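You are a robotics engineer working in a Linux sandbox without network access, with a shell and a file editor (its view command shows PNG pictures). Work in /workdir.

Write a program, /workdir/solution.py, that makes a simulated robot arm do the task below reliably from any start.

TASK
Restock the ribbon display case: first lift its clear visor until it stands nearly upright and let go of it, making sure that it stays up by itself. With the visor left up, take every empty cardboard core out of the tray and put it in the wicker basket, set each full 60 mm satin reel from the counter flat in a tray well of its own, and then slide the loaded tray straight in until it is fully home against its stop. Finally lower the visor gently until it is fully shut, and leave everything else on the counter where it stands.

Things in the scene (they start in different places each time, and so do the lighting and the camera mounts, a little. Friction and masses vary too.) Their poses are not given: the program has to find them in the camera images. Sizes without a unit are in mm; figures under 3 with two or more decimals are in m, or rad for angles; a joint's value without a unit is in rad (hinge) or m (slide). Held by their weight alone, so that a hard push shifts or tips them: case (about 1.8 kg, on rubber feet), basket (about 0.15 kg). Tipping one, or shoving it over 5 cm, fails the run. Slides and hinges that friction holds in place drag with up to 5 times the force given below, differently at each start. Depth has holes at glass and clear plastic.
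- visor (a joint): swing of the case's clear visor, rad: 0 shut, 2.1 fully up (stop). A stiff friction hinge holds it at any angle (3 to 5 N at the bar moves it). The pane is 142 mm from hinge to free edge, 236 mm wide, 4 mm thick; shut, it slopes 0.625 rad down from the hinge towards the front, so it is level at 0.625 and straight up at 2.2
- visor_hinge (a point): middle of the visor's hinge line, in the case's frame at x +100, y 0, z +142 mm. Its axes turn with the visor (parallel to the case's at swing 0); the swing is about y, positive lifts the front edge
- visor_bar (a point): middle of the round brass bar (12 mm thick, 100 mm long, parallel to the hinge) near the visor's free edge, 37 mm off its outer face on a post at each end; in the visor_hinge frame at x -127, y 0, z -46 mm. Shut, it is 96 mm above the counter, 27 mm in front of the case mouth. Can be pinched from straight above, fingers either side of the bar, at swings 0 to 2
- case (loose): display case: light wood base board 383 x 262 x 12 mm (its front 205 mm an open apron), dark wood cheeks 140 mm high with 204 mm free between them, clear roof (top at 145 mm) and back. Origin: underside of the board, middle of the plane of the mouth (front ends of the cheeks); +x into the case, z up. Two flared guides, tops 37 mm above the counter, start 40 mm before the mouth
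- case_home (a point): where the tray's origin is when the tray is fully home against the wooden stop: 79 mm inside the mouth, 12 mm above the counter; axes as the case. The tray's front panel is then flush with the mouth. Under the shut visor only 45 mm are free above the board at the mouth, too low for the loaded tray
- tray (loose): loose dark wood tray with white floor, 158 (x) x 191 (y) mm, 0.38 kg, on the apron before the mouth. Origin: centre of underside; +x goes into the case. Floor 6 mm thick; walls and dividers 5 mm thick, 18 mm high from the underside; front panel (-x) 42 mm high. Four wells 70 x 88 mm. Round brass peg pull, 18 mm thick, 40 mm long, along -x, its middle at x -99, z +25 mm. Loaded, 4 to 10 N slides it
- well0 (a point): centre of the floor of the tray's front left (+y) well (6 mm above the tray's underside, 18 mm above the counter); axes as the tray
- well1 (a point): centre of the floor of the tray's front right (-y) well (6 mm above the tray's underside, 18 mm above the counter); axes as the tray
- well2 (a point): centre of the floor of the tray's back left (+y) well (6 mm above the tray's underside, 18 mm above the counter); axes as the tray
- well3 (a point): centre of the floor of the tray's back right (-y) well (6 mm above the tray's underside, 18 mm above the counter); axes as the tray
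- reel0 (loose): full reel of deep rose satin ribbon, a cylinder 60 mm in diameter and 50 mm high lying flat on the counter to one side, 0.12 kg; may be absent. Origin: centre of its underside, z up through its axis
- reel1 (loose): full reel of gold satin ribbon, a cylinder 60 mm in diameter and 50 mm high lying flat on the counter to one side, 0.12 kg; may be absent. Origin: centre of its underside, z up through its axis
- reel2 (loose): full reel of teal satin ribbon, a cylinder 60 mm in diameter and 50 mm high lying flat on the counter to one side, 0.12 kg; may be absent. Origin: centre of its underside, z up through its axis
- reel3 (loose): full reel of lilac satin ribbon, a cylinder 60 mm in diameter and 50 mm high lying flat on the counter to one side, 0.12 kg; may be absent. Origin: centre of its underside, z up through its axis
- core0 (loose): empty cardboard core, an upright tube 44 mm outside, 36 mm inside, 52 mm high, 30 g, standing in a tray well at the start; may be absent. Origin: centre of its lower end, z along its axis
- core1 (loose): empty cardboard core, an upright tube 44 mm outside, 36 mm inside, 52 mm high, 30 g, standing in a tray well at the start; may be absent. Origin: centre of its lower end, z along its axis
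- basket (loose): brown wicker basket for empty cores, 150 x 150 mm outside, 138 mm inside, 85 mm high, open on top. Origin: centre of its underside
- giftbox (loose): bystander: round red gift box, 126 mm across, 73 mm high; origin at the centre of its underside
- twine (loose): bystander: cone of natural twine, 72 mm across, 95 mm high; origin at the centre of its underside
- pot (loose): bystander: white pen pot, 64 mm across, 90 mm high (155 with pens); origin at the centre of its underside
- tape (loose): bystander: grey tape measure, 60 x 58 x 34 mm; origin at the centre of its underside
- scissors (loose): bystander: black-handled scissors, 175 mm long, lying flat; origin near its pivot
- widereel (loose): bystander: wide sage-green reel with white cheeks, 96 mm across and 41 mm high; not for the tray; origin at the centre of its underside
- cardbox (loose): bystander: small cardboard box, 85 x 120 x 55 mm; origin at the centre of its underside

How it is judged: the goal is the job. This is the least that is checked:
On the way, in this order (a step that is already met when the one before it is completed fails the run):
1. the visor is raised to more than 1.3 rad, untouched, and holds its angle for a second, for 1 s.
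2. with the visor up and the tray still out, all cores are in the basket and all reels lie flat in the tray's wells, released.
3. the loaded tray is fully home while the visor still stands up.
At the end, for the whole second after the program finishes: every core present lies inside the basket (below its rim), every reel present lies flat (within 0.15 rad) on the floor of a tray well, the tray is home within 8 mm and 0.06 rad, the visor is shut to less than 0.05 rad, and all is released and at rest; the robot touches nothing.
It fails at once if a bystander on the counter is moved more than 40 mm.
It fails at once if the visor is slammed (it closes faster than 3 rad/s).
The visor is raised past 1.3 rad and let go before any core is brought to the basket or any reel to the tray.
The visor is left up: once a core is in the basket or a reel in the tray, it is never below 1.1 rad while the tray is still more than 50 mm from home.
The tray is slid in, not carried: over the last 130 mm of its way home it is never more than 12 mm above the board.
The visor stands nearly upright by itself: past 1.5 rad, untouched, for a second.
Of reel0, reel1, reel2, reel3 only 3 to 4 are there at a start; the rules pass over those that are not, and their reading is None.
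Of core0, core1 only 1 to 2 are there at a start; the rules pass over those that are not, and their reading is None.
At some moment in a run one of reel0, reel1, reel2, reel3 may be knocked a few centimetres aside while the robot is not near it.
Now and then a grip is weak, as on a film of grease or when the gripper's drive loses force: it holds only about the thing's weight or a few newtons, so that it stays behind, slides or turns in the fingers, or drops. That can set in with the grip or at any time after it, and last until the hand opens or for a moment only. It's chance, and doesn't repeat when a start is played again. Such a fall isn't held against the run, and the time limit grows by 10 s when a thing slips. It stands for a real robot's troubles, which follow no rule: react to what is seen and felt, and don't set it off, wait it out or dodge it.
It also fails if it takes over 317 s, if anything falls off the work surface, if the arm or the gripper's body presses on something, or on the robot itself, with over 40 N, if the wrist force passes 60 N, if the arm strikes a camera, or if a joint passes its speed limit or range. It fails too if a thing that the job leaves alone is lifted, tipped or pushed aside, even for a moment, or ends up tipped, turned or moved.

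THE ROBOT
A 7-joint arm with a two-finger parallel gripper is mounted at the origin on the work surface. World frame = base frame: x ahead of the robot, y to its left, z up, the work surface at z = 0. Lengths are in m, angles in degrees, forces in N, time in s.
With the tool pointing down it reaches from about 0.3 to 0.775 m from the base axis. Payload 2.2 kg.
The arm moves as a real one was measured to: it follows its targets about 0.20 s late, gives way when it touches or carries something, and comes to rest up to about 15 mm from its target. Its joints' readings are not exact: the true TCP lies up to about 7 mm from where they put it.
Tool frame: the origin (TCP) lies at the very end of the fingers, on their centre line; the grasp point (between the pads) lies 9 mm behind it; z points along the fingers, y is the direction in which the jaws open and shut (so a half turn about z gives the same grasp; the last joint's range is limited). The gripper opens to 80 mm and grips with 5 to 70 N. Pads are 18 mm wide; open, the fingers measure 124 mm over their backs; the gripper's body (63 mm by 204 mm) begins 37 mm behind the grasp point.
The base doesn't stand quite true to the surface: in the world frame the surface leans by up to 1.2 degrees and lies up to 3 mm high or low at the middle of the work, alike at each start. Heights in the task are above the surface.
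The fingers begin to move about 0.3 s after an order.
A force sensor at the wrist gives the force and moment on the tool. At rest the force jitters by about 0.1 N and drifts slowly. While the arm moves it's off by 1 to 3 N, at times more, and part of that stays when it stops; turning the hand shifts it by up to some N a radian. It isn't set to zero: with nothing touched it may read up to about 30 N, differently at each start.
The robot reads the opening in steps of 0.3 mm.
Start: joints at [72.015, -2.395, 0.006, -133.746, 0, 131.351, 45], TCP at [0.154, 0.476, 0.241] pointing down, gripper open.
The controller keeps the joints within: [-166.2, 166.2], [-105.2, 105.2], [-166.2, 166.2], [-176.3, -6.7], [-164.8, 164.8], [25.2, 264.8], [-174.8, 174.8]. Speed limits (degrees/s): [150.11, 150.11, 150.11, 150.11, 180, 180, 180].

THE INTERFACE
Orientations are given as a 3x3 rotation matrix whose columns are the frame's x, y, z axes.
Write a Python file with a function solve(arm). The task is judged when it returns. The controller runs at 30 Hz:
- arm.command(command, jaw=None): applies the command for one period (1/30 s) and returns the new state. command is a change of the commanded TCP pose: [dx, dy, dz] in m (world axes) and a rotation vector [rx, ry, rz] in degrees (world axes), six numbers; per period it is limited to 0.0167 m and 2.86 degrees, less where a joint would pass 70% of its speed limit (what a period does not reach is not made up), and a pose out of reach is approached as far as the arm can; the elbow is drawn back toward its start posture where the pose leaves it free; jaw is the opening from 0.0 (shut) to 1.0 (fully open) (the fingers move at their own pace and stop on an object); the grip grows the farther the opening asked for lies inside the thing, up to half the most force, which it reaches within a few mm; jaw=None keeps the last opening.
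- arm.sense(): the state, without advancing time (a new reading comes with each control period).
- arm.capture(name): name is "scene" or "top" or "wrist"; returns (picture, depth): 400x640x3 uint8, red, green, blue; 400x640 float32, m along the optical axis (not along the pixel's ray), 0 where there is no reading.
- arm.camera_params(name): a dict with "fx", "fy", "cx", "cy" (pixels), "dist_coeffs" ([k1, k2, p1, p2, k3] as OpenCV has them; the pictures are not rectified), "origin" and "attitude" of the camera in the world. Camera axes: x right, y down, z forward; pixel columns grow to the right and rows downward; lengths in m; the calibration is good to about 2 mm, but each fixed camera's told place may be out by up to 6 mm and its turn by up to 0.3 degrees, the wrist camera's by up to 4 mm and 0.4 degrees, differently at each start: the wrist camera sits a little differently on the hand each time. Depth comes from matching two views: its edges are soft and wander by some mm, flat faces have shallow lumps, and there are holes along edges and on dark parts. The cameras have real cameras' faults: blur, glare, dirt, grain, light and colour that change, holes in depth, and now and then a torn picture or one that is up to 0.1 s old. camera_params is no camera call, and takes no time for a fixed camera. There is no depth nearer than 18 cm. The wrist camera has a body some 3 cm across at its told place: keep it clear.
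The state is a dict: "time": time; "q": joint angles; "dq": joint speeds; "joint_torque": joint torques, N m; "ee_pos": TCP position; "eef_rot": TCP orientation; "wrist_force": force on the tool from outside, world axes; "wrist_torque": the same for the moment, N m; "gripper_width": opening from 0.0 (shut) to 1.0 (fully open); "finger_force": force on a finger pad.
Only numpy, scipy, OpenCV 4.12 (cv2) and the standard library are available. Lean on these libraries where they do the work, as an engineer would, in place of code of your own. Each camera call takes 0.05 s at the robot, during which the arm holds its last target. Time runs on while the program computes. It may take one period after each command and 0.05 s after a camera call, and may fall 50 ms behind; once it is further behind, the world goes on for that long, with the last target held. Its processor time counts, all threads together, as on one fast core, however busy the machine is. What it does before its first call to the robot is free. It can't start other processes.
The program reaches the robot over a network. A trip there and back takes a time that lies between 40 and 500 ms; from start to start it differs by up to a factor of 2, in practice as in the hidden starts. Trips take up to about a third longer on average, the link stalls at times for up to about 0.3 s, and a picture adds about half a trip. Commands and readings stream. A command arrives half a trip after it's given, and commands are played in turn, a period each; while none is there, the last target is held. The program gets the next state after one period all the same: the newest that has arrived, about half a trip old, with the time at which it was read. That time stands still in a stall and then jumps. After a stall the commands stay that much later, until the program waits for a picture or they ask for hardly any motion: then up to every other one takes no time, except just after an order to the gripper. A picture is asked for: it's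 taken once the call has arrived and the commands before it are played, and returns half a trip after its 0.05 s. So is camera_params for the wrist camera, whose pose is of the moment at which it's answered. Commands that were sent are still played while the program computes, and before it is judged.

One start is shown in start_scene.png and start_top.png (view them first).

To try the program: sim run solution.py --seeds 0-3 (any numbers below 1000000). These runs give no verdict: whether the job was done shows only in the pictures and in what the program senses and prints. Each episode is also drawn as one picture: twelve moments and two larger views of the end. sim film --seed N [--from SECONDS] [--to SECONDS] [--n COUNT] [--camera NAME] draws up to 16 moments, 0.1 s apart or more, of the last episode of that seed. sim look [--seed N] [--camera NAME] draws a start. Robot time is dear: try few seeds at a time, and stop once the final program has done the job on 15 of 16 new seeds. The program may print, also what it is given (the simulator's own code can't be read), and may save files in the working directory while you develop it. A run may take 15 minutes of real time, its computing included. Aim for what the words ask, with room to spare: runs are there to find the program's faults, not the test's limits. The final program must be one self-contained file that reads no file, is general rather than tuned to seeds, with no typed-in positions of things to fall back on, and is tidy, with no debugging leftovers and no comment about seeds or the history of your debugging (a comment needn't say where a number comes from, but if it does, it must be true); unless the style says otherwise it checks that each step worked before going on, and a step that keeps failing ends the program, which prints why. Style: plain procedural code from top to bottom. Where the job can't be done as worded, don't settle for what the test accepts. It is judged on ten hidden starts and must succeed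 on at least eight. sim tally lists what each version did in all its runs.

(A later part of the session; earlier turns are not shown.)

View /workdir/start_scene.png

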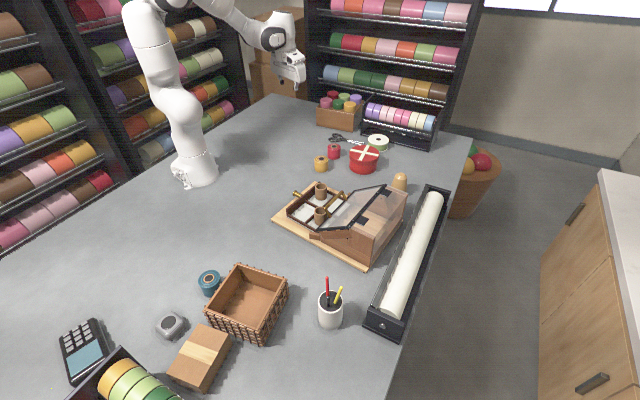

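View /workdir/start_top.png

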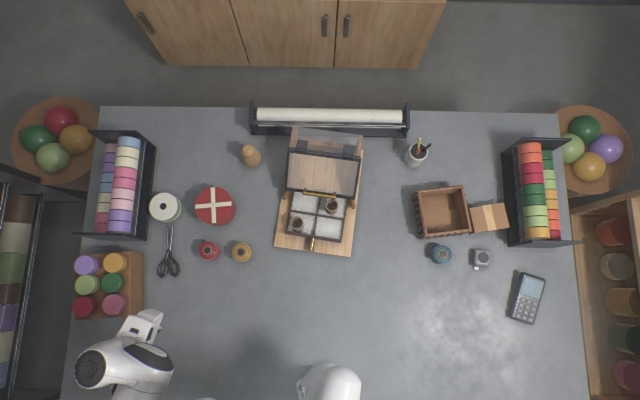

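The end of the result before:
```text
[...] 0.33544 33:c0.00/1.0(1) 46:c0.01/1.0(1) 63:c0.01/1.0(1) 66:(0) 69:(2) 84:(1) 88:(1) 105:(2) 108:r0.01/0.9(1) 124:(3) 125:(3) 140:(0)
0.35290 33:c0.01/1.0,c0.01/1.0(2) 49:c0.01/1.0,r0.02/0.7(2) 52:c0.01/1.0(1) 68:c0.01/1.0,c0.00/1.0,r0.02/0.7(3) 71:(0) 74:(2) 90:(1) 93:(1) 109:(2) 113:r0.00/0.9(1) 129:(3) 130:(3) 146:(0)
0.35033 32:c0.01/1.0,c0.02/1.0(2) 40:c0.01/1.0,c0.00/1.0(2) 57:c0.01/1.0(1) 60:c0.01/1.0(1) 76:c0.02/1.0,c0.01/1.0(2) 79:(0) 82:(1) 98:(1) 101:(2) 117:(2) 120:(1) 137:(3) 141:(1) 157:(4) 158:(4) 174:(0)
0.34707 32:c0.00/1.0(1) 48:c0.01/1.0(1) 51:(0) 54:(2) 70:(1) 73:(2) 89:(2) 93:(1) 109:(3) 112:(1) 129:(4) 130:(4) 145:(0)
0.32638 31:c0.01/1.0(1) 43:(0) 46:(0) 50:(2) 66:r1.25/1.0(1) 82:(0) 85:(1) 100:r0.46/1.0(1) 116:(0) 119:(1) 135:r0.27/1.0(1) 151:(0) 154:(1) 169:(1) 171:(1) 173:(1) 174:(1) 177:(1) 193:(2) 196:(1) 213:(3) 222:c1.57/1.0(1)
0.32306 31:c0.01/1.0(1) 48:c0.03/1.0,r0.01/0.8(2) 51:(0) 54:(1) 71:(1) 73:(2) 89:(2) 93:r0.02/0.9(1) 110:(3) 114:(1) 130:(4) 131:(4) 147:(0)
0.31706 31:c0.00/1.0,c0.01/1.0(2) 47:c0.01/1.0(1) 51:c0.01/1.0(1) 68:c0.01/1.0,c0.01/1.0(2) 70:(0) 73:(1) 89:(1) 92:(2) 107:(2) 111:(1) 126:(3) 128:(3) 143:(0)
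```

```bash
cd /workdir; sed -n 1,330p solution.py
```

```bash
cd /workdir; sed -n '660,$p' solution.py; awk 'length>120{print FILENAME": "FNR": "length}' solution.py
```

```text
"""Restock the ribbon display case.

The top camera finds things roughly; the wrist camera measures each one just before it is
touched. All seeing is done on depth, which does not depend on the light.

Positions are in the counter frame: the base frame, levelled so that the counter is z = 0.
A hand pose is (x, y, z, yaw, pitch, roll) of the TCP, with the fingers straight down at
zero pitch and roll. A place on the counter is (x, y, yaw). Units are m, rad, N and s.
`g` holds what the program knows about the robot and the scene.
"""
from collections import deque
from types import SimpleNamespace

import cv2
import numpy as np
from scipy import ndimage
from scipy.optimize import least_squares
from scipy.spatial import cKDTree
from scipy.spatial.transform import Rotation

# Robot
DT = 1 / 30
LAG_TICKS = 14                              # from a command to the reading that shows it
FINGERS_DOWN = np.diag([1.0, -1.0, -1.0])
FULL_OPENING = 0.080
PAD_SETBACK = 0.009                         # grasp point behind the TCP
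TIP_MARK = np.array([0.0079, -0.002, -0.0035])  # middle of the fingertips' outlines, tool frame
TIP_SPAN = 0.0945                           # distance between those outlines, hand open
PAD_STIFFNESS = 23000                       # grip per m of opening ordered inside a thing
PAD_PLAY = 0.0003
TURN_SPEED = 1.1
CRASH_FORCE = 22.0

# Case, visor and tray. Rectangles are (x0, x1, y0, y1), boxes add (z0, z1) above the counter.
BOARD = (-0.205, 0.178, -0.131, 0.131)
BOARD_TOP, WELL_FLOOR, WALL_TOP, PANEL_TOP = 0.012, 0.018, 0.030, 0.054
TRAY = (-0.079, 0.079, -0.0955, 0.0955)
PANEL = (-0.079, -0.071, -0.0955, 0.0955)
PEG = (-0.119, -0.079, -0.009, 0.009)
PEG_GRIP = np.array([-0.101, 0.0, 0.037])
PEG_RADIUS = 0.009
WELLS = np.array([(0.039, 0.0465), (0.039, -0.0465), (-0.036, 0.0465), (-0.036, -0.0465)])
WELL_HALF = np.array([0.035, 0.044])
HOME_X = 0.079
HINGE = np.array([0.100, 0.0, 0.142])
BAR_ARM = np.hypot(0.127, 0.046)            # hinge to bar
BAR_DROOP = np.arctan2(0.046, 0.127)        # of that line below the level, visor shut
BAR_RADIUS = 0.006
PANE_SLOPE, PANE_LENGTH, PANE_HALF_WIDTH = 0.625, 0.142, 0.118
BASKET_INSIDE = (-0.069, 0.069, -0.069, 0.069)
BASKET_RIM = 0.085

REEL = SimpleNamespace(name="reel", radius=0.030, bore=0.0, height=0.050)
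CORE = SimpleNamespace(name="core", radius=0.022, bore=0.018, height=0.052)

# Way of working
VISOR_UP = 1.95
WORK_PITCH = np.radians(-6)                 # leans the wrist camera away from visor and basket
HOME_PITCH = np.radians(-12)                # keeps the hand's body out of the case mouth
TWIST_FROM, TWIST_TO = 1.20, 1.75           # visor angles between which the hand outturns the bar
BAR_ROLLS = np.radians([-18, -35, 7, -6])   # hand's roll: shut, at those two angles, and up
BAR_OPENING = 0.028                         # leaves room for a finger between bar and pane
LOOK_HEIGHT = 0.21
CARRY_HEIGHT = 0.125
NEAREST_LANE = 0.38                         # crossing nearer the base than this twists the elbow
JAW_MARGIN = 0.014                          # opening beyond a thing's width, to come and go
AMPLE_GAP = 0.009
TRIES = 5

# Height maps
CELL = 0.004
MAP_CORNER = np.array([0.10, -0.70])
MAP_SHAPE = (200, 350)


class StepFailed(Exception):
    """A step could not be done; the message says why."""


# ---------------------------------------------------------------- geometry

def wrap(angle):
    return (angle + np.pi) % (2 * np.pi) - np.pi


def yaw_matrix(yaw):
    c, s = np.cos(yaw), np.sin(yaw)
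    return np.array([[c, -s, 0], [s, c, 0], [0, 0, 1]])


def to_local(place, points):
    return (points - np.array([place[0], place[1], 0])) @ yaw_matrix(place[2])


def to_counter(place, points):
    return np.asarray(points) @ yaw_matrix(place[2]).T + [place[0], place[1], 0]


def hand_matrix(angles):
    return Rotation.from_euler("ZYX", angles).as_matrix() @ FINGERS_DOWN


def pose_at_pads(point, angles):
    """The hand pose that puts the grasp point on `point`."""
    return np.r_[point + PAD_SETBACK * hand_matrix(angles)[:, 2], angles]


def backed_off(pose, distance):
    return np.r_[pose[:3] - distance * hand_matrix(pose[3:])[:, 2], pose[3:]]


def excess_distance(excess):
    """Signed distance from a convex shape, given the overshoot past each pair of faces."""
    return np.linalg.norm(np.maximum(excess, 0), axis=-1) + np.minimum(excess.max(axis=-1), 0)


def box_distance(points, box):
    """Signed distance from a rectangle (seen from above) or from a box."""
    low, high = np.array(box[0::2]), np.array(box[1::2])
    points = points[..., :len(low)]
    return excess_distance(np.maximum(low - points, points - high))


def cylinder_distance(points, kind, centre, axis):
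    along = (points - centre) @ axis
    out = np.linalg.norm(points - centre - along[:, None] * axis, axis=1)
    radial = np.maximum(out - kind.radius, kind.bore - out) if kind.bore else out - kind.radius
    return excess_distance(np.c_[radial, np.abs(along) - kind.height / 2])


def bar_point(angle):
    """Middle of the visor's bar in the case frame."""
    rise = angle - BAR_DROOP
    return HINGE + BAR_ARM * np.array([-np.cos(rise), 0, np.sin(rise)])


def swing_of(points):
    """Visor angle at which the bar would be in line with these case-frame points."""
    return np.arctan2(points[..., 2] - HINGE[2], HINGE[0] - points[..., 0]) + BAR_DROOP


def one_per_cube(points, size):
    return points[np.unique(np.round(points / size) @ [1e8, 1e4, 1], return_index=True)[1]]


def thin(array, count):
    return array[::max(1, len(array) // count)]


# ---------------------------------------------------------------- moving

def tcp(g):
    return g.level @ g.state["ee_pos"] - [0, 0, g.counter_z]


def force(g):
    return g.level @ g.state["wrist_force"]


def opening(g):
    return g.state["gripper_width"] * FULL_OPENING


def tick(g):
    """Command one period towards g.pose, with the trim that makes up for the arm's give."""
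    shift = g.pose[:3] + g.trim - g.sent_position
    shift *= min(1, 0.016 / max(np.linalg.norm(shift), 1e-9))
    turn = Rotation.from_matrix(hand_matrix(g.pose[3:]) @ g.sent_rotation.T).as_rotvec()
    turn *= min(1, 0.048 / max(np.linalg.norm(turn), 1e-9))
    g.sent_position = g.sent_position + shift
    g.sent_rotation = Rotation.from_rotvec(turn).as_matrix() @ g.sent_rotation
    command = np.r_[g.level.T @ shift, np.degrees(g.level.T @ turn)]
    g.state = g.arm.command(command, g.jaw / FULL_OPENING)


def pause(g, seconds):
    for _ in range(round(seconds / DT)):
        tick(g)


def resting_force(g):
    readings = []
    for _ in range(4):
        tick(g)
        readings.append(force(g))
    return np.mean(readings, axis=0)


def anchor(g):
    """Count commands afresh from where the hand is."""
    g.sent_position, g.sent_rotation = tcp(g), g.level @ g.state["eef_rot"]
    angles = Rotation.from_matrix(g.sent_rotation @ FINGERS_DOWN).as_euler("ZYX")
    g.pose = np.r_[g.sent_position, g.pose[3:] + wrap(angles - g.pose[3:])]
    g.trim = np.zeros(3)


def relax(g):
    """Take the target back to where the hand is, so that it stops pushing."""
    g.pose, g.trim = np.r_[tcp(g), g.pose[3:]], np.zeros(3)


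def glide(g, waypoints, speed, stop=None):
    """Move smoothly through hand poses. Returns False if `stop()` cut the move short."""
    path = [g.pose]
    for goal in waypoints:
        change = goal - path[-1]
        seconds = max(np.linalg.norm(change[:3]) / speed, np.linalg.norm(change[3:]) / TURN_SPEED)
        path.extend(np.linspace(path[-1], goal, int(seconds / DT) + 2)[1:])
    window = np.hanning(7 + 2 * int(speed * 20))
    padded = np.pad(path, ((len(window) // 2,) * 2, (0, 0)), mode="edge")
    before = force(g)
    for pose in ndimage.convolve1d(padded, window / window.sum(), axis=0, mode="nearest"):
        g.pose, g.trim = pose, 0.9 * g.trim
        tick(g)
        if stop and stop():
            return False
        if np.linalg.norm(force(g) - before) > CRASH_FORCE:
            relax(g)
            pause(g, 0.3)
            raise StepFailed(f"the hand ran into something at {np.round(tcp(g), 3)}")
    return True


def wait_still(g):
    recent = [tcp(g)]
    while len(recent) < 9 or (np.ptp(recent[-5:], axis=0).max() > 0.0005 and len(recent) < 45):
        tick(g)
        recent.append(tcp(g))


def arrive(g):
    """Wait for the hand to stop, and make up for motion that the controller cut short."""
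    goal = g.pose
    for _ in range(3):
        wait_still(g)
        turn = Rotation.from_matrix(hand_matrix(goal[3:]).T @ g.level @ g.state["eef_rot"]).magnitude()
        if np.linalg.norm(goal[:3] - tcp(g)) < 0.022 and turn < 0.06:
            return
        anchor(g)
        glide(g, [goal], 0.08)
    raise StepFailed(f"the hand cannot reach {np.round(goal[:3], 3)}")


def approach(g, goal, speed, limit, landing=0.0, tolerance=0.002):
    """Steer the hand in to `goal`, unless a force over `limit` resists. Returns True on contact.

    The joints stick and give, so the target is led by where the hand is predicted to end up,
    and it holds back while the hand is off to one side. With `landing`, it goes on that far
    past the goal to find the contact.
    """
    arrive(g)
    before = resting_force(g)
    way = goal[:3] - g.pose[:3]
    way /= np.linalg.norm(way)
    sent = deque([g.sent_position] * LAG_TICKS, LAG_TICKS)
    g.trim, g.pose = g.trim + g.pose[:3] - tcp(g), np.r_[tcp(g), goal[3:]]
    for _ in range(round(7 / DT)):
        error = goal[:3] - tcp(g)
        ahead = error @ way
        aside = np.linalg.norm(error - ahead * way)
        if (before - force(g)) @ way > limit or np.linalg.norm(before - force(g)) > 2.5 * limit:
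            relax(g)
            return True
        if ahead + landing < 0.0015 and (landing or aside < tolerance):
            break
        expected = error - (g.sent_position - sent[0])
        lead = expected @ way
        pace = speed * np.clip((lead + 0.005) / 0.025, 0.4 if landing else 0.25, 1)
        pace *= np.clip(2 - aside / (0.75 * tolerance + 0.06 * max(ahead - 0.018, 0)), 0.2, 1)
        g.pose[:3] += way * np.clip(0.3 * (lead + landing), -pace * DT, pace * DT)
        g.trim = g.trim + 0.4 * (expected - lead * way)
        sent.append(g.sent_position)
        tick(g)
    g.trim, g.pose = g.trim + g.pose[:3] - tcp(g), np.r_[tcp(g), goal[3:]]
    return False


def route(g, goal, height):
    """Waypoints to above `goal` at `height` that cross from side to side clear of the visor."""
    lane = max(min(g.pose[0], goal[0], g.case[0] - 0.10), NEAREST_LANE)
    start_height = min(height, max(g.pose[2], CARRY_HEIGHT))
    return [np.r_[g.pose[:2], max(g.pose[2], start_height), g.pose[3:]],
            np.r_[lane, g.pose[1], max(g.pose[2], height), g.pose[3:]],
            np.r_[lane, goal[1], height, goal[3:]],
            np.r_[goal[:2], height, goal[3:]]]


def pinch_opening(radius, grip):
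    """The opening to order for a grip of about `grip` newtons on something round."""
    return 2 * radius - PAD_PLAY - grip / PAD_STIFFNESS


def set_jaw(g, width):
    """Order an opening and wait until the fingers have stopped."""
    g.jaw = min(width, FULL_OPENING)
    recent = []
    while len(recent) < 21 or (np.ptp(recent[-6:]) > 0.0004 and len(recent) < 75):
        tick(g)
        recent.append(opening(g))


# ---------------------------------------------------------------- cameras

def intrinsics(params):
    matrix = np.array([[params["fx"], 0, params["cx"]], [0, params["fy"], params["cy"]], [0, 0, 1]])
    return matrix, np.array(params["dist_coeffs"], float)


def rays_through(params, pixels):
    flat = cv2.undistortPoints(np.array(pixels, float).reshape(-1, 1, 2), *intrinsics(params))[:, 0]
    return np.c_[flat, np.ones(len(flat))]


def pixel_rays(params):
    return rays_through(params, np.stack(np.meshgrid(np.arange(640), np.arange(400)), axis=-1))


def fit_counter(points, slack):
    """Fit the counter's plane. Returns the rotation that levels it and a point on it."""
    points = thin(points, 6000)
    design = np.c_[points[:, :2], np.ones(len(points))]
    plane = np.array([0, 0, np.median(points[np.abs(points[:, 2]) < 0.025, 2])])
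    for band in slack * np.array([5, 3, 2, 1.5, 1, 1]):
        near = np.abs(points[:, 2] - design @ plane) < band
        plane = np.linalg.lstsq(design[near], points[near, 2], rcond=None)[0]
    level = Rotation.align_vectors([[0, 0, 1]], [[-plane[0], -plane[1], 1]])[0].as_matrix()
    return level, points[near].mean(axis=0)


def cells_of(points):
```

```text
    fits = [fit_cylinder(points, kind, np.r_[middle, height], np.array(axis)) for kind, height, axis in guesses]
    best = max(fits, key=lambda fit: fit.score)
    return best if best.cover > 0.65 and best.share > 0.4 else None


def is_upright(thing):
    return thing.axis[2] > np.cos(0.11)


def largest_clump(points):
    """Which points form the largest patch that hangs together, seen from above."""
    cells = cells_of(points)
    cells -= cells.min(axis=0)
    filled = np.zeros(cells.max(axis=0) + 1, bool)
    filled[tuple(cells.T)] = True
    labels = ndimage.label(filled, np.ones((3, 3)))[0][tuple(cells.T)]
    return labels == np.bincount(labels).argmax()


def find_things(g, view, spot, reach):
    """The reels and cores that a wrist view shows within `reach` of `spot`, nearest first."""
    points = view.crisp[(view.crisp[:, 2] > 0.02) & (np.linalg.norm(view.crisp[:, :2] - spot, axis=1) < reach + 0.035)]
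    points = points[is_loose(g, points, 0.004)]
    things = []
    for _ in range(8):
        if len(points) < 200:
            break
        clump = largest_clump(points)
        if clump.sum() < 200:
            break
        seed = disc_centre(points[clump, :2])
        thing = identify(points[clump], seed)
        if thing:
            if thing.kind is REEL and thing.axis[2] > 0.7:
                centre_on_face(view.crisp, thing)
            things.append(thing)
            points = points[cylinder_distance(points, thing.kind, thing.centre, thing.axis) > 0.004]
        else:
            points = points[~clump | (np.linalg.norm(points[:, :2] - seed, axis=1) > 0.03)]
    things = [thing for thing in things if np.linalg.norm(thing.centre[:2] - spot) < reach]
    return sorted(things, key=lambda thing: np.linalg.norm(thing.centre[:2] - spot))


def survey_counter(g):
    """Level the frame and find the case, the basket and the reels. Returns the reels' spots."""
    cloud = top_cloud(g)
    g.level, on_counter = fit_counter(cloud, 0.003)
    g.counter_z = (g.level @ on_counter)[2]
    g.top_shift = np.array([0, 0, -g.counter_z])
    g.case = find_pattern(top_map(g, cloud), case_pattern, 0.28, np.radians(np.arange(-39, 40, 3)), "case")
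    anchor(g)
    g.park = g.pose.copy()

    # The middle of the apron, seen by both cameras, ties the top camera to the hand.
    seen_from_top = to_counter(g.case, [-0.1, 0, 0])
    look_at_case(g)
    g.top_shift += to_counter(g.case, [-0.1, 0, 0]) - seen_from_top
    g.heights = top_map(g, cloud)

    g.basket = find_pattern(g.heights, basket_pattern, 0.11, np.radians(np.arange(-45, 45, 5)), "basket")
    spots = find_reels(g.heights)
    if not 3 <= len(spots) <= 4:
        raise StepFailed(f"{len(spots)} reels are seen on the counter, not 3 or 4")
    cells = cell_centres()
    movable = box_distance(to_local(g.case, cells), BOARD) < 0.015
    for spot in spots:
        movable |= np.linalg.norm(cells[..., :2] - spot, axis=-1) < 0.045
    g.fixed = ndimage.grey_dilation(np.where(movable, 0, np.maximum(g.heights, 0)), size=5)
    return sorted(spots, key=lambda spot: np.linalg.norm(spot - g.case[:2]))


def search_counter(g):
    """Park the arm and return the spots, outside tray and basket, where a loose thing shows."""
    glide(g, route(g, g.park, g.park[2]), 0.3)
    wait_still(g)
    g.heights = top_map(g, top_cloud(g))
    cells = cell_centres()
    cells[..., 2] = g.heights
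    loose = is_loose(g, cells.reshape(-1, 3), 0.008).reshape(MAP_SHAPE)
    loose &= box_distance(to_local(g.tray, cells), TRAY) > 0
    loose &= box_distance(to_local(g.basket, cells), BASKET_INSIDE) > 0.01
    labels, count = ndimage.label(ndimage.binary_closing(loose))
    blobs = [cells[labels == label, :2] for label in range(1, count + 1)]
    spots = [blob.mean(axis=0) for blob in sorted(blobs, key=len, reverse=True) if len(blob) >= 20]
    return [spot for spot in spots if 0.28 < np.linalg.norm(spot) < 0.78]


def move_over(g, point, yaw):
    """Bring the wrist camera over a point on the counter, or as near as the raised visor allows."""
    x, y, _ = to_local(g.case, np.r_[point[:2], 0])
    if abs(y) < PANE_HALF_WIDTH + 0.13:
        point = to_counter(g.case, [min(x, -0.03), y, 0])
    g.jaw = FULL_OPENING
    pose = np.r_[to_counter(np.r_[point[:2], yaw], [-0.035, 0, LOOK_HEIGHT]), yaw, WORK_PITCH, 0]
    glide(g, route(g, pose, LOOK_HEIGHT), 0.3)


def look_and_measure(g, measure):
    """Return what `measure(g, view)` gives, taking another picture if one will not do."""
    for _ in range(2):
        try:
            return measure(g, look(g))
        except StepFailed:
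            pause(g, 0.2)
    return measure(g, look(g))


def measure_case_and_tray(g, view):
    measure_case(g, view)
    measure_tray(g, view)
    return view


def look_at_case(g):
    """Measure the case and the tray from above the apron. Returns the view."""
    move_over(g, to_counter(g.case, [-0.08, 0, 0]), g.case[2])
    return look_and_measure(g, measure_case_and_tray)


# ---------------------------------------------------------------- the visor

def bar_pose(g, bar, depth=0.0):
    """The hand pose that has the bar `depth` past the grasp point, towards the palm."""
    roll = np.interp(swing_of(bar), [0, TWIST_FROM, TWIST_TO, 2.05], BAR_ROLLS)
    return backed_off(pose_at_pads(to_counter(g.case, bar), [g.case[2] + np.pi / 2, 0, roll]), -depth)


def pads_in_case(g):
    return to_local(g.case, tcp(g) - PAD_SETBACK * hand_matrix(g.pose[3:])[:, 2])


def hover_pose(g, angle):
    """A pose, well within reach, from which the wrist camera sees the bar and the whole apron."""
    return np.r_[to_counter(g.case, bar_point(angle) + [-0.045, 0, 0.11]), g.case[2] + np.pi / 2, 0, BAR_ROLLS[-1]]


def swing_bar(g, goal, unloaded):
    """Lead the gripped bar round the hinge to `goal`, or until a stop or a lost grip ends it.

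    A stiff hinge can drag the case along, most easily high in the arc. There the hand grips
    hard and turns a little faster than the bar, so that the pads' friction helps; elsewhere that
    friction hinders, and the grip is light. Along the line to the hinge the hand yields, but for
    a small pull early in the lift and a push near the top, which both steady the case.
    """
    angle = swing_of(pads_in_case(g))
    sense = np.sign(goal - angle)
    give = np.linalg.norm((pads_in_case(g) - HINGE)[::2]) - BAR_ARM
    early_pull = -0.28 if sense > 0 else 0
    drags, ticks_empty = [], 0
    for count in range(round(14 / DT)):
        actual = swing_of(pads_in_case(g))
        outward = (bar_point(actual) - HINGE) / BAR_ARM
        load = (force(g) - unloaded) @ yaw_matrix(g.case[2])
        drag = -sense * load @ np.cross([0, 1, 0], outward)
        left = sense * (goal - actual)
        if left > 0.25 and count > 20:
            drags.append(drag)
        usual = np.median(drags[-20:]) if drags else 12
        ticks_empty = ticks_empty + 1 if g.state["finger_force"] < 0.5 else 0
        if left < 0.02 or ticks_empty > 6 or drag > 32 or (left < 0.2 and drag > usual + 5):
            break
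        light = np.interp(actual, [0.5, 0.9], [max(14, 1.4 * usual), 8])
        g.jaw = pinch_opening(BAR_RADIUS, 35 if TWIST_FROM + 0.02 < angle < TWIST_TO - 0.04 else light)
        bearing_down = usual * np.interp(actual, [0.3, 0.6, 1.0, 1.55], [0, early_pull, early_pull, 0.8])
        give = np.clip(give + 0.003 * DT * (load @ outward - bearing_down), -0.03, 0.03)
        angle += sense * DT * min(0.33, 0.03 * (count + 1), 0.06 + 0.9 * left)
        g.pose = bar_pose(g, bar_point(angle) + give * outward)
        tick(g)
    relax(g)
    pause(g, 0.3)
    relax(g)


def leave_bar(g):
    """Let go and draw the fingers straight off the bar, so that they do not catch it."""
    at_bar, angle = np.r_[tcp(g), g.pose[3:]], swing_of(pads_in_case(g))
    set_jaw(g, BAR_OPENING if angle > 1 else 0.040)
    approach(g, backed_off(at_bar, 0.03), 0.05, 6, tolerance=0.0035)
    g.jaw = BAR_OPENING
    glide(g, [backed_off(at_bar, 0.05), hover_pose(g, angle)], 0.15)


def move_visor(g, angle, goal, is_done):
    """Swing the visor from about `angle` to `goal` and let go, until the camera agrees."""
    hover = hover_pose(g, angle)
    g.jaw = BAR_OPENING
    glide(g, [np.r_[g.pose[:2], hover[2:]], hover], 0.25)
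    for tries_left in reversed(range(TRIES + 1)):
        angle, bar = look_and_measure(g, measure_bar)
        print(f"visor at {angle:.3f} rad")
        if is_done(angle):
            return angle
        if not tries_left:
            raise StepFailed(f"the visor stays at {angle:.2f} rad")
        # On the way up the bar rolls towards the fingertips, so it is gripped deep.
        grip = bar_pose(g, bar, 0.005 if goal > angle else 0)
        glide(g, [backed_off(grip, 0.055)], 0.12)
        if not approach(g, grip, 0.045, 7):
            unloaded = resting_force(g)
            set_jaw(g, pinch_opening(BAR_RADIUS, 16))
            if g.state["finger_force"] > 1:
                swing_bar(g, goal, unloaded)
        leave_bar(g)


def raise_visor(g):
    angle = move_visor(g, 0, VISOR_UP, lambda angle: angle > VISOR_UP - 0.12)
    pause(g, 1.0)
    g.visor = look_and_measure(g, measure_bar)[0]
    if g.visor < angle - 0.04:
        raise StepFailed("the visor does not stay up by itself")


def shut_visor(g):
    move_visor(g, g.visor, -0.06, lambda angle: angle < 0.025)


# ---------------------------------------------------------------- cores and reels

def visor_points(g):
    """Points on the pane, which depth does not show."""
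    rise = g.visor - PANE_SLOPE
    return to_counter(g.case, [HINGE + [-out * np.cos(rise), y, out * np.sin(rise)]
                               for out in np.linspace(0, PANE_LENGTH, 12)
                               for y in np.linspace(-PANE_HALF_WIDTH, PANE_HALF_WIDTH, 20)])


def hand_clearance(g, pose, width, obstacles):
    """Least gap between the obstacles and the hand, on its way down to `pose`."""
    points = (obstacles - pose[:3]) @ hand_matrix(pose[3:])
    camera = np.linalg.norm(points - np.c_[np.tile(g.eye[:2], (len(points), 1)),
                                           np.clip(points[:, 2], -0.16, g.eye[2])], axis=1) - 0.022
    points[:, 1] = np.abs(points[:, 1])
    parts = [(-0.010, 0.010, width / 2, width / 2 + 0.015, -0.3, 0),
             (-0.012, 0.012, width / 2, width / 2 + 0.022, -0.3, -0.022),
             (-0.032, 0.032, -0.102, 0.102, -0.3, -0.046)]
    return min(camera.min(), *(box_distance(points, part).min() for part in parts))


def grasp_options(g, thing):
    """Ways to grip a thing: (yaw, pitch, grasp point, width gripped, pitch that sets it upright)."""
    across = thing.centre + 0.009 * thing.axis[2] * thing.axis
    diameter = 2 * thing.kind.radius
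    heading, tilt = np.arctan2(thing.axis[1], thing.axis[0]), np.arccos(thing.axis[2])
    if tilt < 0.3:
        # The closing jaws take out the part of the tilt that lies across them.
        tilt = 0 if is_upright(thing) else tilt
        return [(yaw, pitch + tilt * np.cos(heading - yaw), across, diameter, pitch)
                for yaw in g.tray[2] + np.radians(np.arange(-90, 91, 15)) for pitch in (WORK_PITCH, np.radians(-18))]
    skews, pitches = np.radians([-12, 0, 12]), np.radians(np.arange(-36, 25, 12))
    options = [(heading + half_turn + skew, pitch, across, diameter, pitch - sign * lean)
               for half_turn, sign in ((0, 1), (np.pi, -1)) for skew in skews for pitch in pitches
               for lean in (tilt, tilt - np.pi)]
    if thing.kind is REEL:
        options = [option for option in options if -0.6 < option[-1] < 1.4]
    if tilt > 1.3:
        ends = thing.centre + [0, 0, 0.014]
        options += [(heading + quarter_turn + skew, pitch, ends, thing.kind.height, None)
                    for quarter_turn in (-np.pi / 2, np.pi / 2) for skew in skews for pitch in pitches[2:-1]]
    return options


def can_seat(upright_pitch):
    """Whether there is room over the tray for the hand at the pitch that holds a reel upright."""
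    return upright_pitch is not None and -0.35 < upright_pitch < 0.06


def plan_grasp(g, view, thing):
    """Choose the grip that has room to spare and leaves the least to do afterwards."""
    near = view.crisp[(view.crisp[:, 2] > 0.008) & (np.linalg.norm(view.crisp - thing.centre, axis=1) < 0.16)]
    near = near[cylinder_distance(near, thing.kind, thing.centre, thing.axis) > 0.005]
    obstacles = np.vstack([one_per_cube(near, 0.005), visor_points(g)])
    bearing = np.arctan2(thing.centre[1], thing.centre[0])
    grasps = []
    for yaw, pitch, point, width, upright_pitch in grasp_options(g, thing):
        yaw = bearing + wrap(yaw - bearing)
        if not -2.0 < yaw - bearing < 2.6:  # range of the last joint
            continue
        effort = 0.002 * abs(yaw - g.tray[2])
        # Fingers that point far outwards straighten the wrist, and the arm then swings about.
        effort += 0.01 * max(-np.sin(pitch) * np.cos(yaw - bearing) - 0.1, 0)
        if upright_pitch is None:
            effort += 0.004 if thing.kind is CORE else 0.025
        elif thing.kind is REEL:
            effort += 0.006 * abs(upright_pitch - WORK_PITCH) + (0 if can_seat(upright_pitch) else 0.004)
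        if thing.kind is CORE:
            effort += 0.006 * abs(pitch - WORK_PITCH)
        grasps += [SimpleNamespace(pose=pose_at_pads(point + [0, 0, rise], [yaw, pitch, 0]), width=width,
                                   upright_pitch=upright_pitch, effort=effort + 0.4 * rise)
                   for rise in (0, 0.005)]
    best = None
    for grasp in sorted(grasps, key=lambda grasp: grasp.effort):
        if best and best.merit > AMPLE_GAP - grasp.effort:
            break
        grasp.gap = hand_clearance(g, grasp.pose, grasp.width + JAW_MARGIN, obstacles)
        grasp.merit = min(grasp.gap, AMPLE_GAP) - grasp.effort + 3 * min(grasp.gap - 0.003, 0)
        if not best or grasp.merit > best.merit:
            best = grasp
    if not best or best.gap < -0.006:
        raise StepFailed(f"there is no room to grip the {thing.kind.name} at {np.round(thing.centre, 3)}")
    return best


def let_go(g, grasp):
    set_jaw(g, grasp.width + JAW_MARGIN)
    glide(g, [backed_off(g.pose, 0.04)], 0.1)


def pick_up(g, thing, grasp):
    """Grip a thing and note where its centre hangs in the hand. Returns False if the grip missed."""
    g.jaw = grasp.width + JAW_MARGIN
    glide(g, [backed_off(grasp.pose, 0.09), backed_off(grasp.pose, 0.06)], 0.2)
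    if not approach(g, grasp.pose, 0.055, 7):
        set_jaw(g, 0)
        grasp.hang = (thing.centre - tcp(g)) @ hand_matrix(grasp.pose[3:]) * [1, 0, 1]
        if abs(opening(g) - grasp.width) < 0.006:
            return True
    let_go(g, grasp)
    return False


def put_down(g, grasp, centre, yaw, pitch, press, height=CARRY_HEIGHT):
    """Carry the held thing until its centre is at `centre`, or `press` lower if nothing stops
    it, and let go. Returns False if it was lost on the way."""
    angles = [yaw, pitch, 0]
    goal = np.r_[centre - hand_matrix(angles) @ grasp.hang, angles]
    above = goal + [0, 0, 0.06, 0, 0, 0]

    def lost():
        return opening(g) < grasp.width - 0.008

    if not (glide(g, [np.r_[g.pose[:2], CARRY_HEIGHT, g.pose[3:]]], 0.12, lost)
            and glide(g, route(g, goal, height) + [above], 0.2, lost)):
        relax(g)
        return False
    approach(g, goal, 0.045, 4, press)
    arrived = not lost()
    let_go(g, grasp)
    return arrived


def well_under(g, thing):
    """Index of the well in which a reel lies flat, or None."""
    local = to_local(g.tray, thing.centre)
    if thing.kind is REEL and is_upright(thing) and abs(local[2] - WELL_FLOOR - REEL.height / 2) < 0.004:
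        for index, well in enumerate(WELLS):
            if np.all(np.abs(local[:2] - well) < WELL_HALF - REEL.radius + 0.004):
                return index
    return None


def is_binned(g, thing):
    top = thing.centre[2] + thing.axis[2] * thing.kind.height / 2 + np.hypot(*thing.axis[:2]) * thing.kind.radius
    return thing.kind is CORE and top < BASKET_RIM and box_distance(to_local(g.basket, thing.centre), BASKET_INSIDE) < 0


def seat_reel(g, reel, grasp, taken):
    """Set the held reel in a free well: the back ones first, on the side that it comes from."""
    side = np.sign(to_local(g.tray, reel.centre)[1])
    free = [well for index, well in enumerate(WELLS) if index not in taken]
    well = max(free, key=lambda well: well @ [2, side])
    centre = to_counter(g.tray, np.r_[well, WELL_FLOOR + REEL.height / 2])
    return put_down(g, grasp, centre, g.tray[2], grasp.upright_pitch, 0.006)


def set_reel_aside(g, reel, grasp):
    """Put a fallen reel on the nearest patch of bare counter, on its end if the grip allows."""
    cells = cell_centres()
    room = ndimage.distance_transform_edt(g.heights < 0.009) * CELL
    reach = np.linalg.norm(cells, axis=-1)
    merit = 10 * np.minimum(room, 0.12) - np.linalg.norm(cells - reel.centre, axis=-1)
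    merit[(reach < 0.36) | (reach > 0.6) | (cells[..., 0] > g.case[0] - 0.15)] = -np.inf
    spot = cells[np.unravel_index(merit.argmax(), MAP_SHAPE)]
    if grasp.upright_pitch is None:
        pitch, tilt = grasp.pose[4], np.pi / 2
    else:
        pitch = np.clip(grasp.upright_pitch, -0.35, 0.7)
        tilt = abs(grasp.upright_pitch - pitch)
    height = np.cos(tilt) * REEL.height / 2 + np.sin(tilt) * REEL.radius
    return put_down(g, grasp, spot + [0, 0, height], np.arctan2(spot[1], spot[0]), pitch, 0.006)


def bin_core(g, grasp):
    """Lower the held core into the basket, as far as can be from those already in it."""
    spots = to_counter(g.basket, [(x, y, 0.056) for x in (0.032, -0.032) for y in (0, 0.012, -0.012)])
    spot = max(spots, key=lambda spot: min((np.linalg.norm(spot - other.centre) for other in g.binned), default=0))
    return put_down(g, grasp, spot, g.basket[2], WORK_PITCH, 0, BASKET_RIM + 0.065)


def inspect_spot(g, spot):
    """Look at a spot on the counter. Returns the view and the things there that are out of place."""
    at_basket = box_distance(to_local(g.basket, np.r_[spot, 0]), BASKET_INSIDE) < 0
    spot = g.basket[:2] if at_basket else spot
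    move_over(g, spot, np.arctan2(spot[1], spot[0]) / 3)
    view = look_and_measure(g, lambda g, view: view)
    if at_basket:
        measure_basket(g, view)
    things = find_things(g, view, spot, 0.09)
    if at_basket:
        g.binned = [thing for thing in things if is_binned(g, thing)]
    return view, [thing for thing in things if not is_binned(g, thing) and well_under(g, thing) is None]


def move_thing(g, view, thing, taken):
    """Take a core to the basket or a reel to a well. Returns a spot to look at again, or None."""
    grasp = plan_grasp(g, view, thing)
    if not pick_up(g, thing, grasp):
        print(f"the grip on a {thing.kind.name} missed")
        return thing.centre[:2]
    if thing.kind is CORE:
        if bin_core(g, grasp):
            return g.basket[:2] if inspect_spot(g, g.basket[:2])[1] else None
    elif can_seat(grasp.upright_pitch):
        if seat_reel(g, thing, grasp, taken):
            return None
    elif set_reel_aside(g, thing, grasp):
        return tcp(g)[:2]
    print(f"a {thing.kind.name} slipped from the fingers")
    return tcp(g)[:2]


def load_tray(g, spots):
    """Bin the cores and seat the reels. Each round looks at the tray, then moves one thing."""
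    reel_count, core_count, searches = len(spots), 0, 0
    for _ in range(6 + 2 * TRIES):
        view = look_at_case(g)
        things = find_things(g, view, g.tray[:2], 0.13)
        taken = {well_under(g, thing) for thing in things} - {None}
        loose = [thing for thing in things if well_under(g, thing) is None]
        core_count = max(core_count, sum(thing.kind is CORE for thing in things))
        print(f"{len(taken)} of {reel_count} reels seated, {len(g.binned)} of {core_count} cores in the basket")
        while not loose:
            if len(taken) >= reel_count and len(g.binned) >= core_count:
                return
            if not spots:
                if searches == 3:
                    raise StepFailed("a reel or core is missing and cannot be found")
                searches += 1
                spots = search_counter(g) + [g.basket[:2]]
            view, loose = inspect_spot(g, spots.pop(0))
        # A thing that lies on top of others goes first; otherwise the nearest.
        again = move_thing(g, view, max(loose, key=lambda thing: thing.centre[2] > 0.06), taken)
        if again is not None and box_distance(to_local(g.tray, np.r_[again, 0]), TRAY) > 0:
            spots.insert(0, again)
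    raise StepFailed("the tray is still not loaded after many tries")


# ---------------------------------------------------------------- the tray

def peg_pitch(tray_x):
    return np.interp(tray_x, [-0.05, HOME_X - 0.012], [0, HOME_PITCH])


def push_peg(g):
    """Push the gripped peg along the case's middle line until the stop resists."""
    unloaded = resting_force(g)
    inward = yaw_matrix(g.case[2])[:, 0]
    drags = []

    def peg_pose(tray_x):
        return pose_at_pads(to_counter(g.case, PEG_GRIP + [tray_x, 0, 0]), [g.case[2], peg_pitch(tray_x), 0])

    def blocked(limit):
        drags.append((unloaded - force(g)) @ inward)
        return drags[-1] > limit

    start = to_local(g.case, np.r_[g.tray[:2], 0])[0]
    stages = [x for x in (start + 0.03, HOME_X - 0.012) if start < x <= HOME_X - 0.012]
    if glide(g, [peg_pose(x) for x in stages], 0.05, lambda: blocked(18)):
        limit = np.median(drags[-30:]) + 5 if len(drags) > 30 else 15
        glide(g, [peg_pose(HOME_X + 0.03)], 0.015, lambda: blocked(limit))
    relax(g)
    pause(g, 0.3)


def slide_tray_home(g):
    look_at_case(g)
    for tries_left in reversed(range(TRIES + 1)):
        short = HOME_X - to_local(g.case, np.r_[g.tray[:2], 0])[0]
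        skew = g.tray[2] - g.case[2]
        print(f"tray {1000 * short:.1f} mm from home, turned {skew:.3f} rad")
        if short < 0.002 and abs(skew) < 0.04:
            return
        if not tries_left:
            raise StepFailed("the tray does not go home")
        grip = pose_at_pads(to_counter(g.tray, PEG_GRIP), [g.tray[2], peg_pitch(HOME_X - short), 0])
        g.jaw = 0.040
        glide(g, [backed_off(grip, 0.09), backed_off(grip, 0.055)], 0.2)
        if not approach(g, grip, 0.055, 7):
            set_jaw(g, pinch_opening(PEG_RADIUS, 20))
            if g.state["finger_force"] > 1:
                push_peg(g)
            set_jaw(g, 0.040)
        glide(g, [backed_off(g.pose, 0.08)], 0.12)
        look_at_case(g)


# ---------------------------------------------------------------- the job

def solve(arm):
    g = SimpleNamespace(arm=arm, jaw=FULL_OPENING, pose=np.zeros(6), binned=[])
    try:
        calibrate_wrist_camera(g)
        spots = survey_counter(g)
        raise_visor(g)
        load_tray(g, spots)
        slide_tray_home(g)
        shut_visor(g)
        print("done")
    except StepFailed as reason:
        print(f"stopped: {reason}")
```

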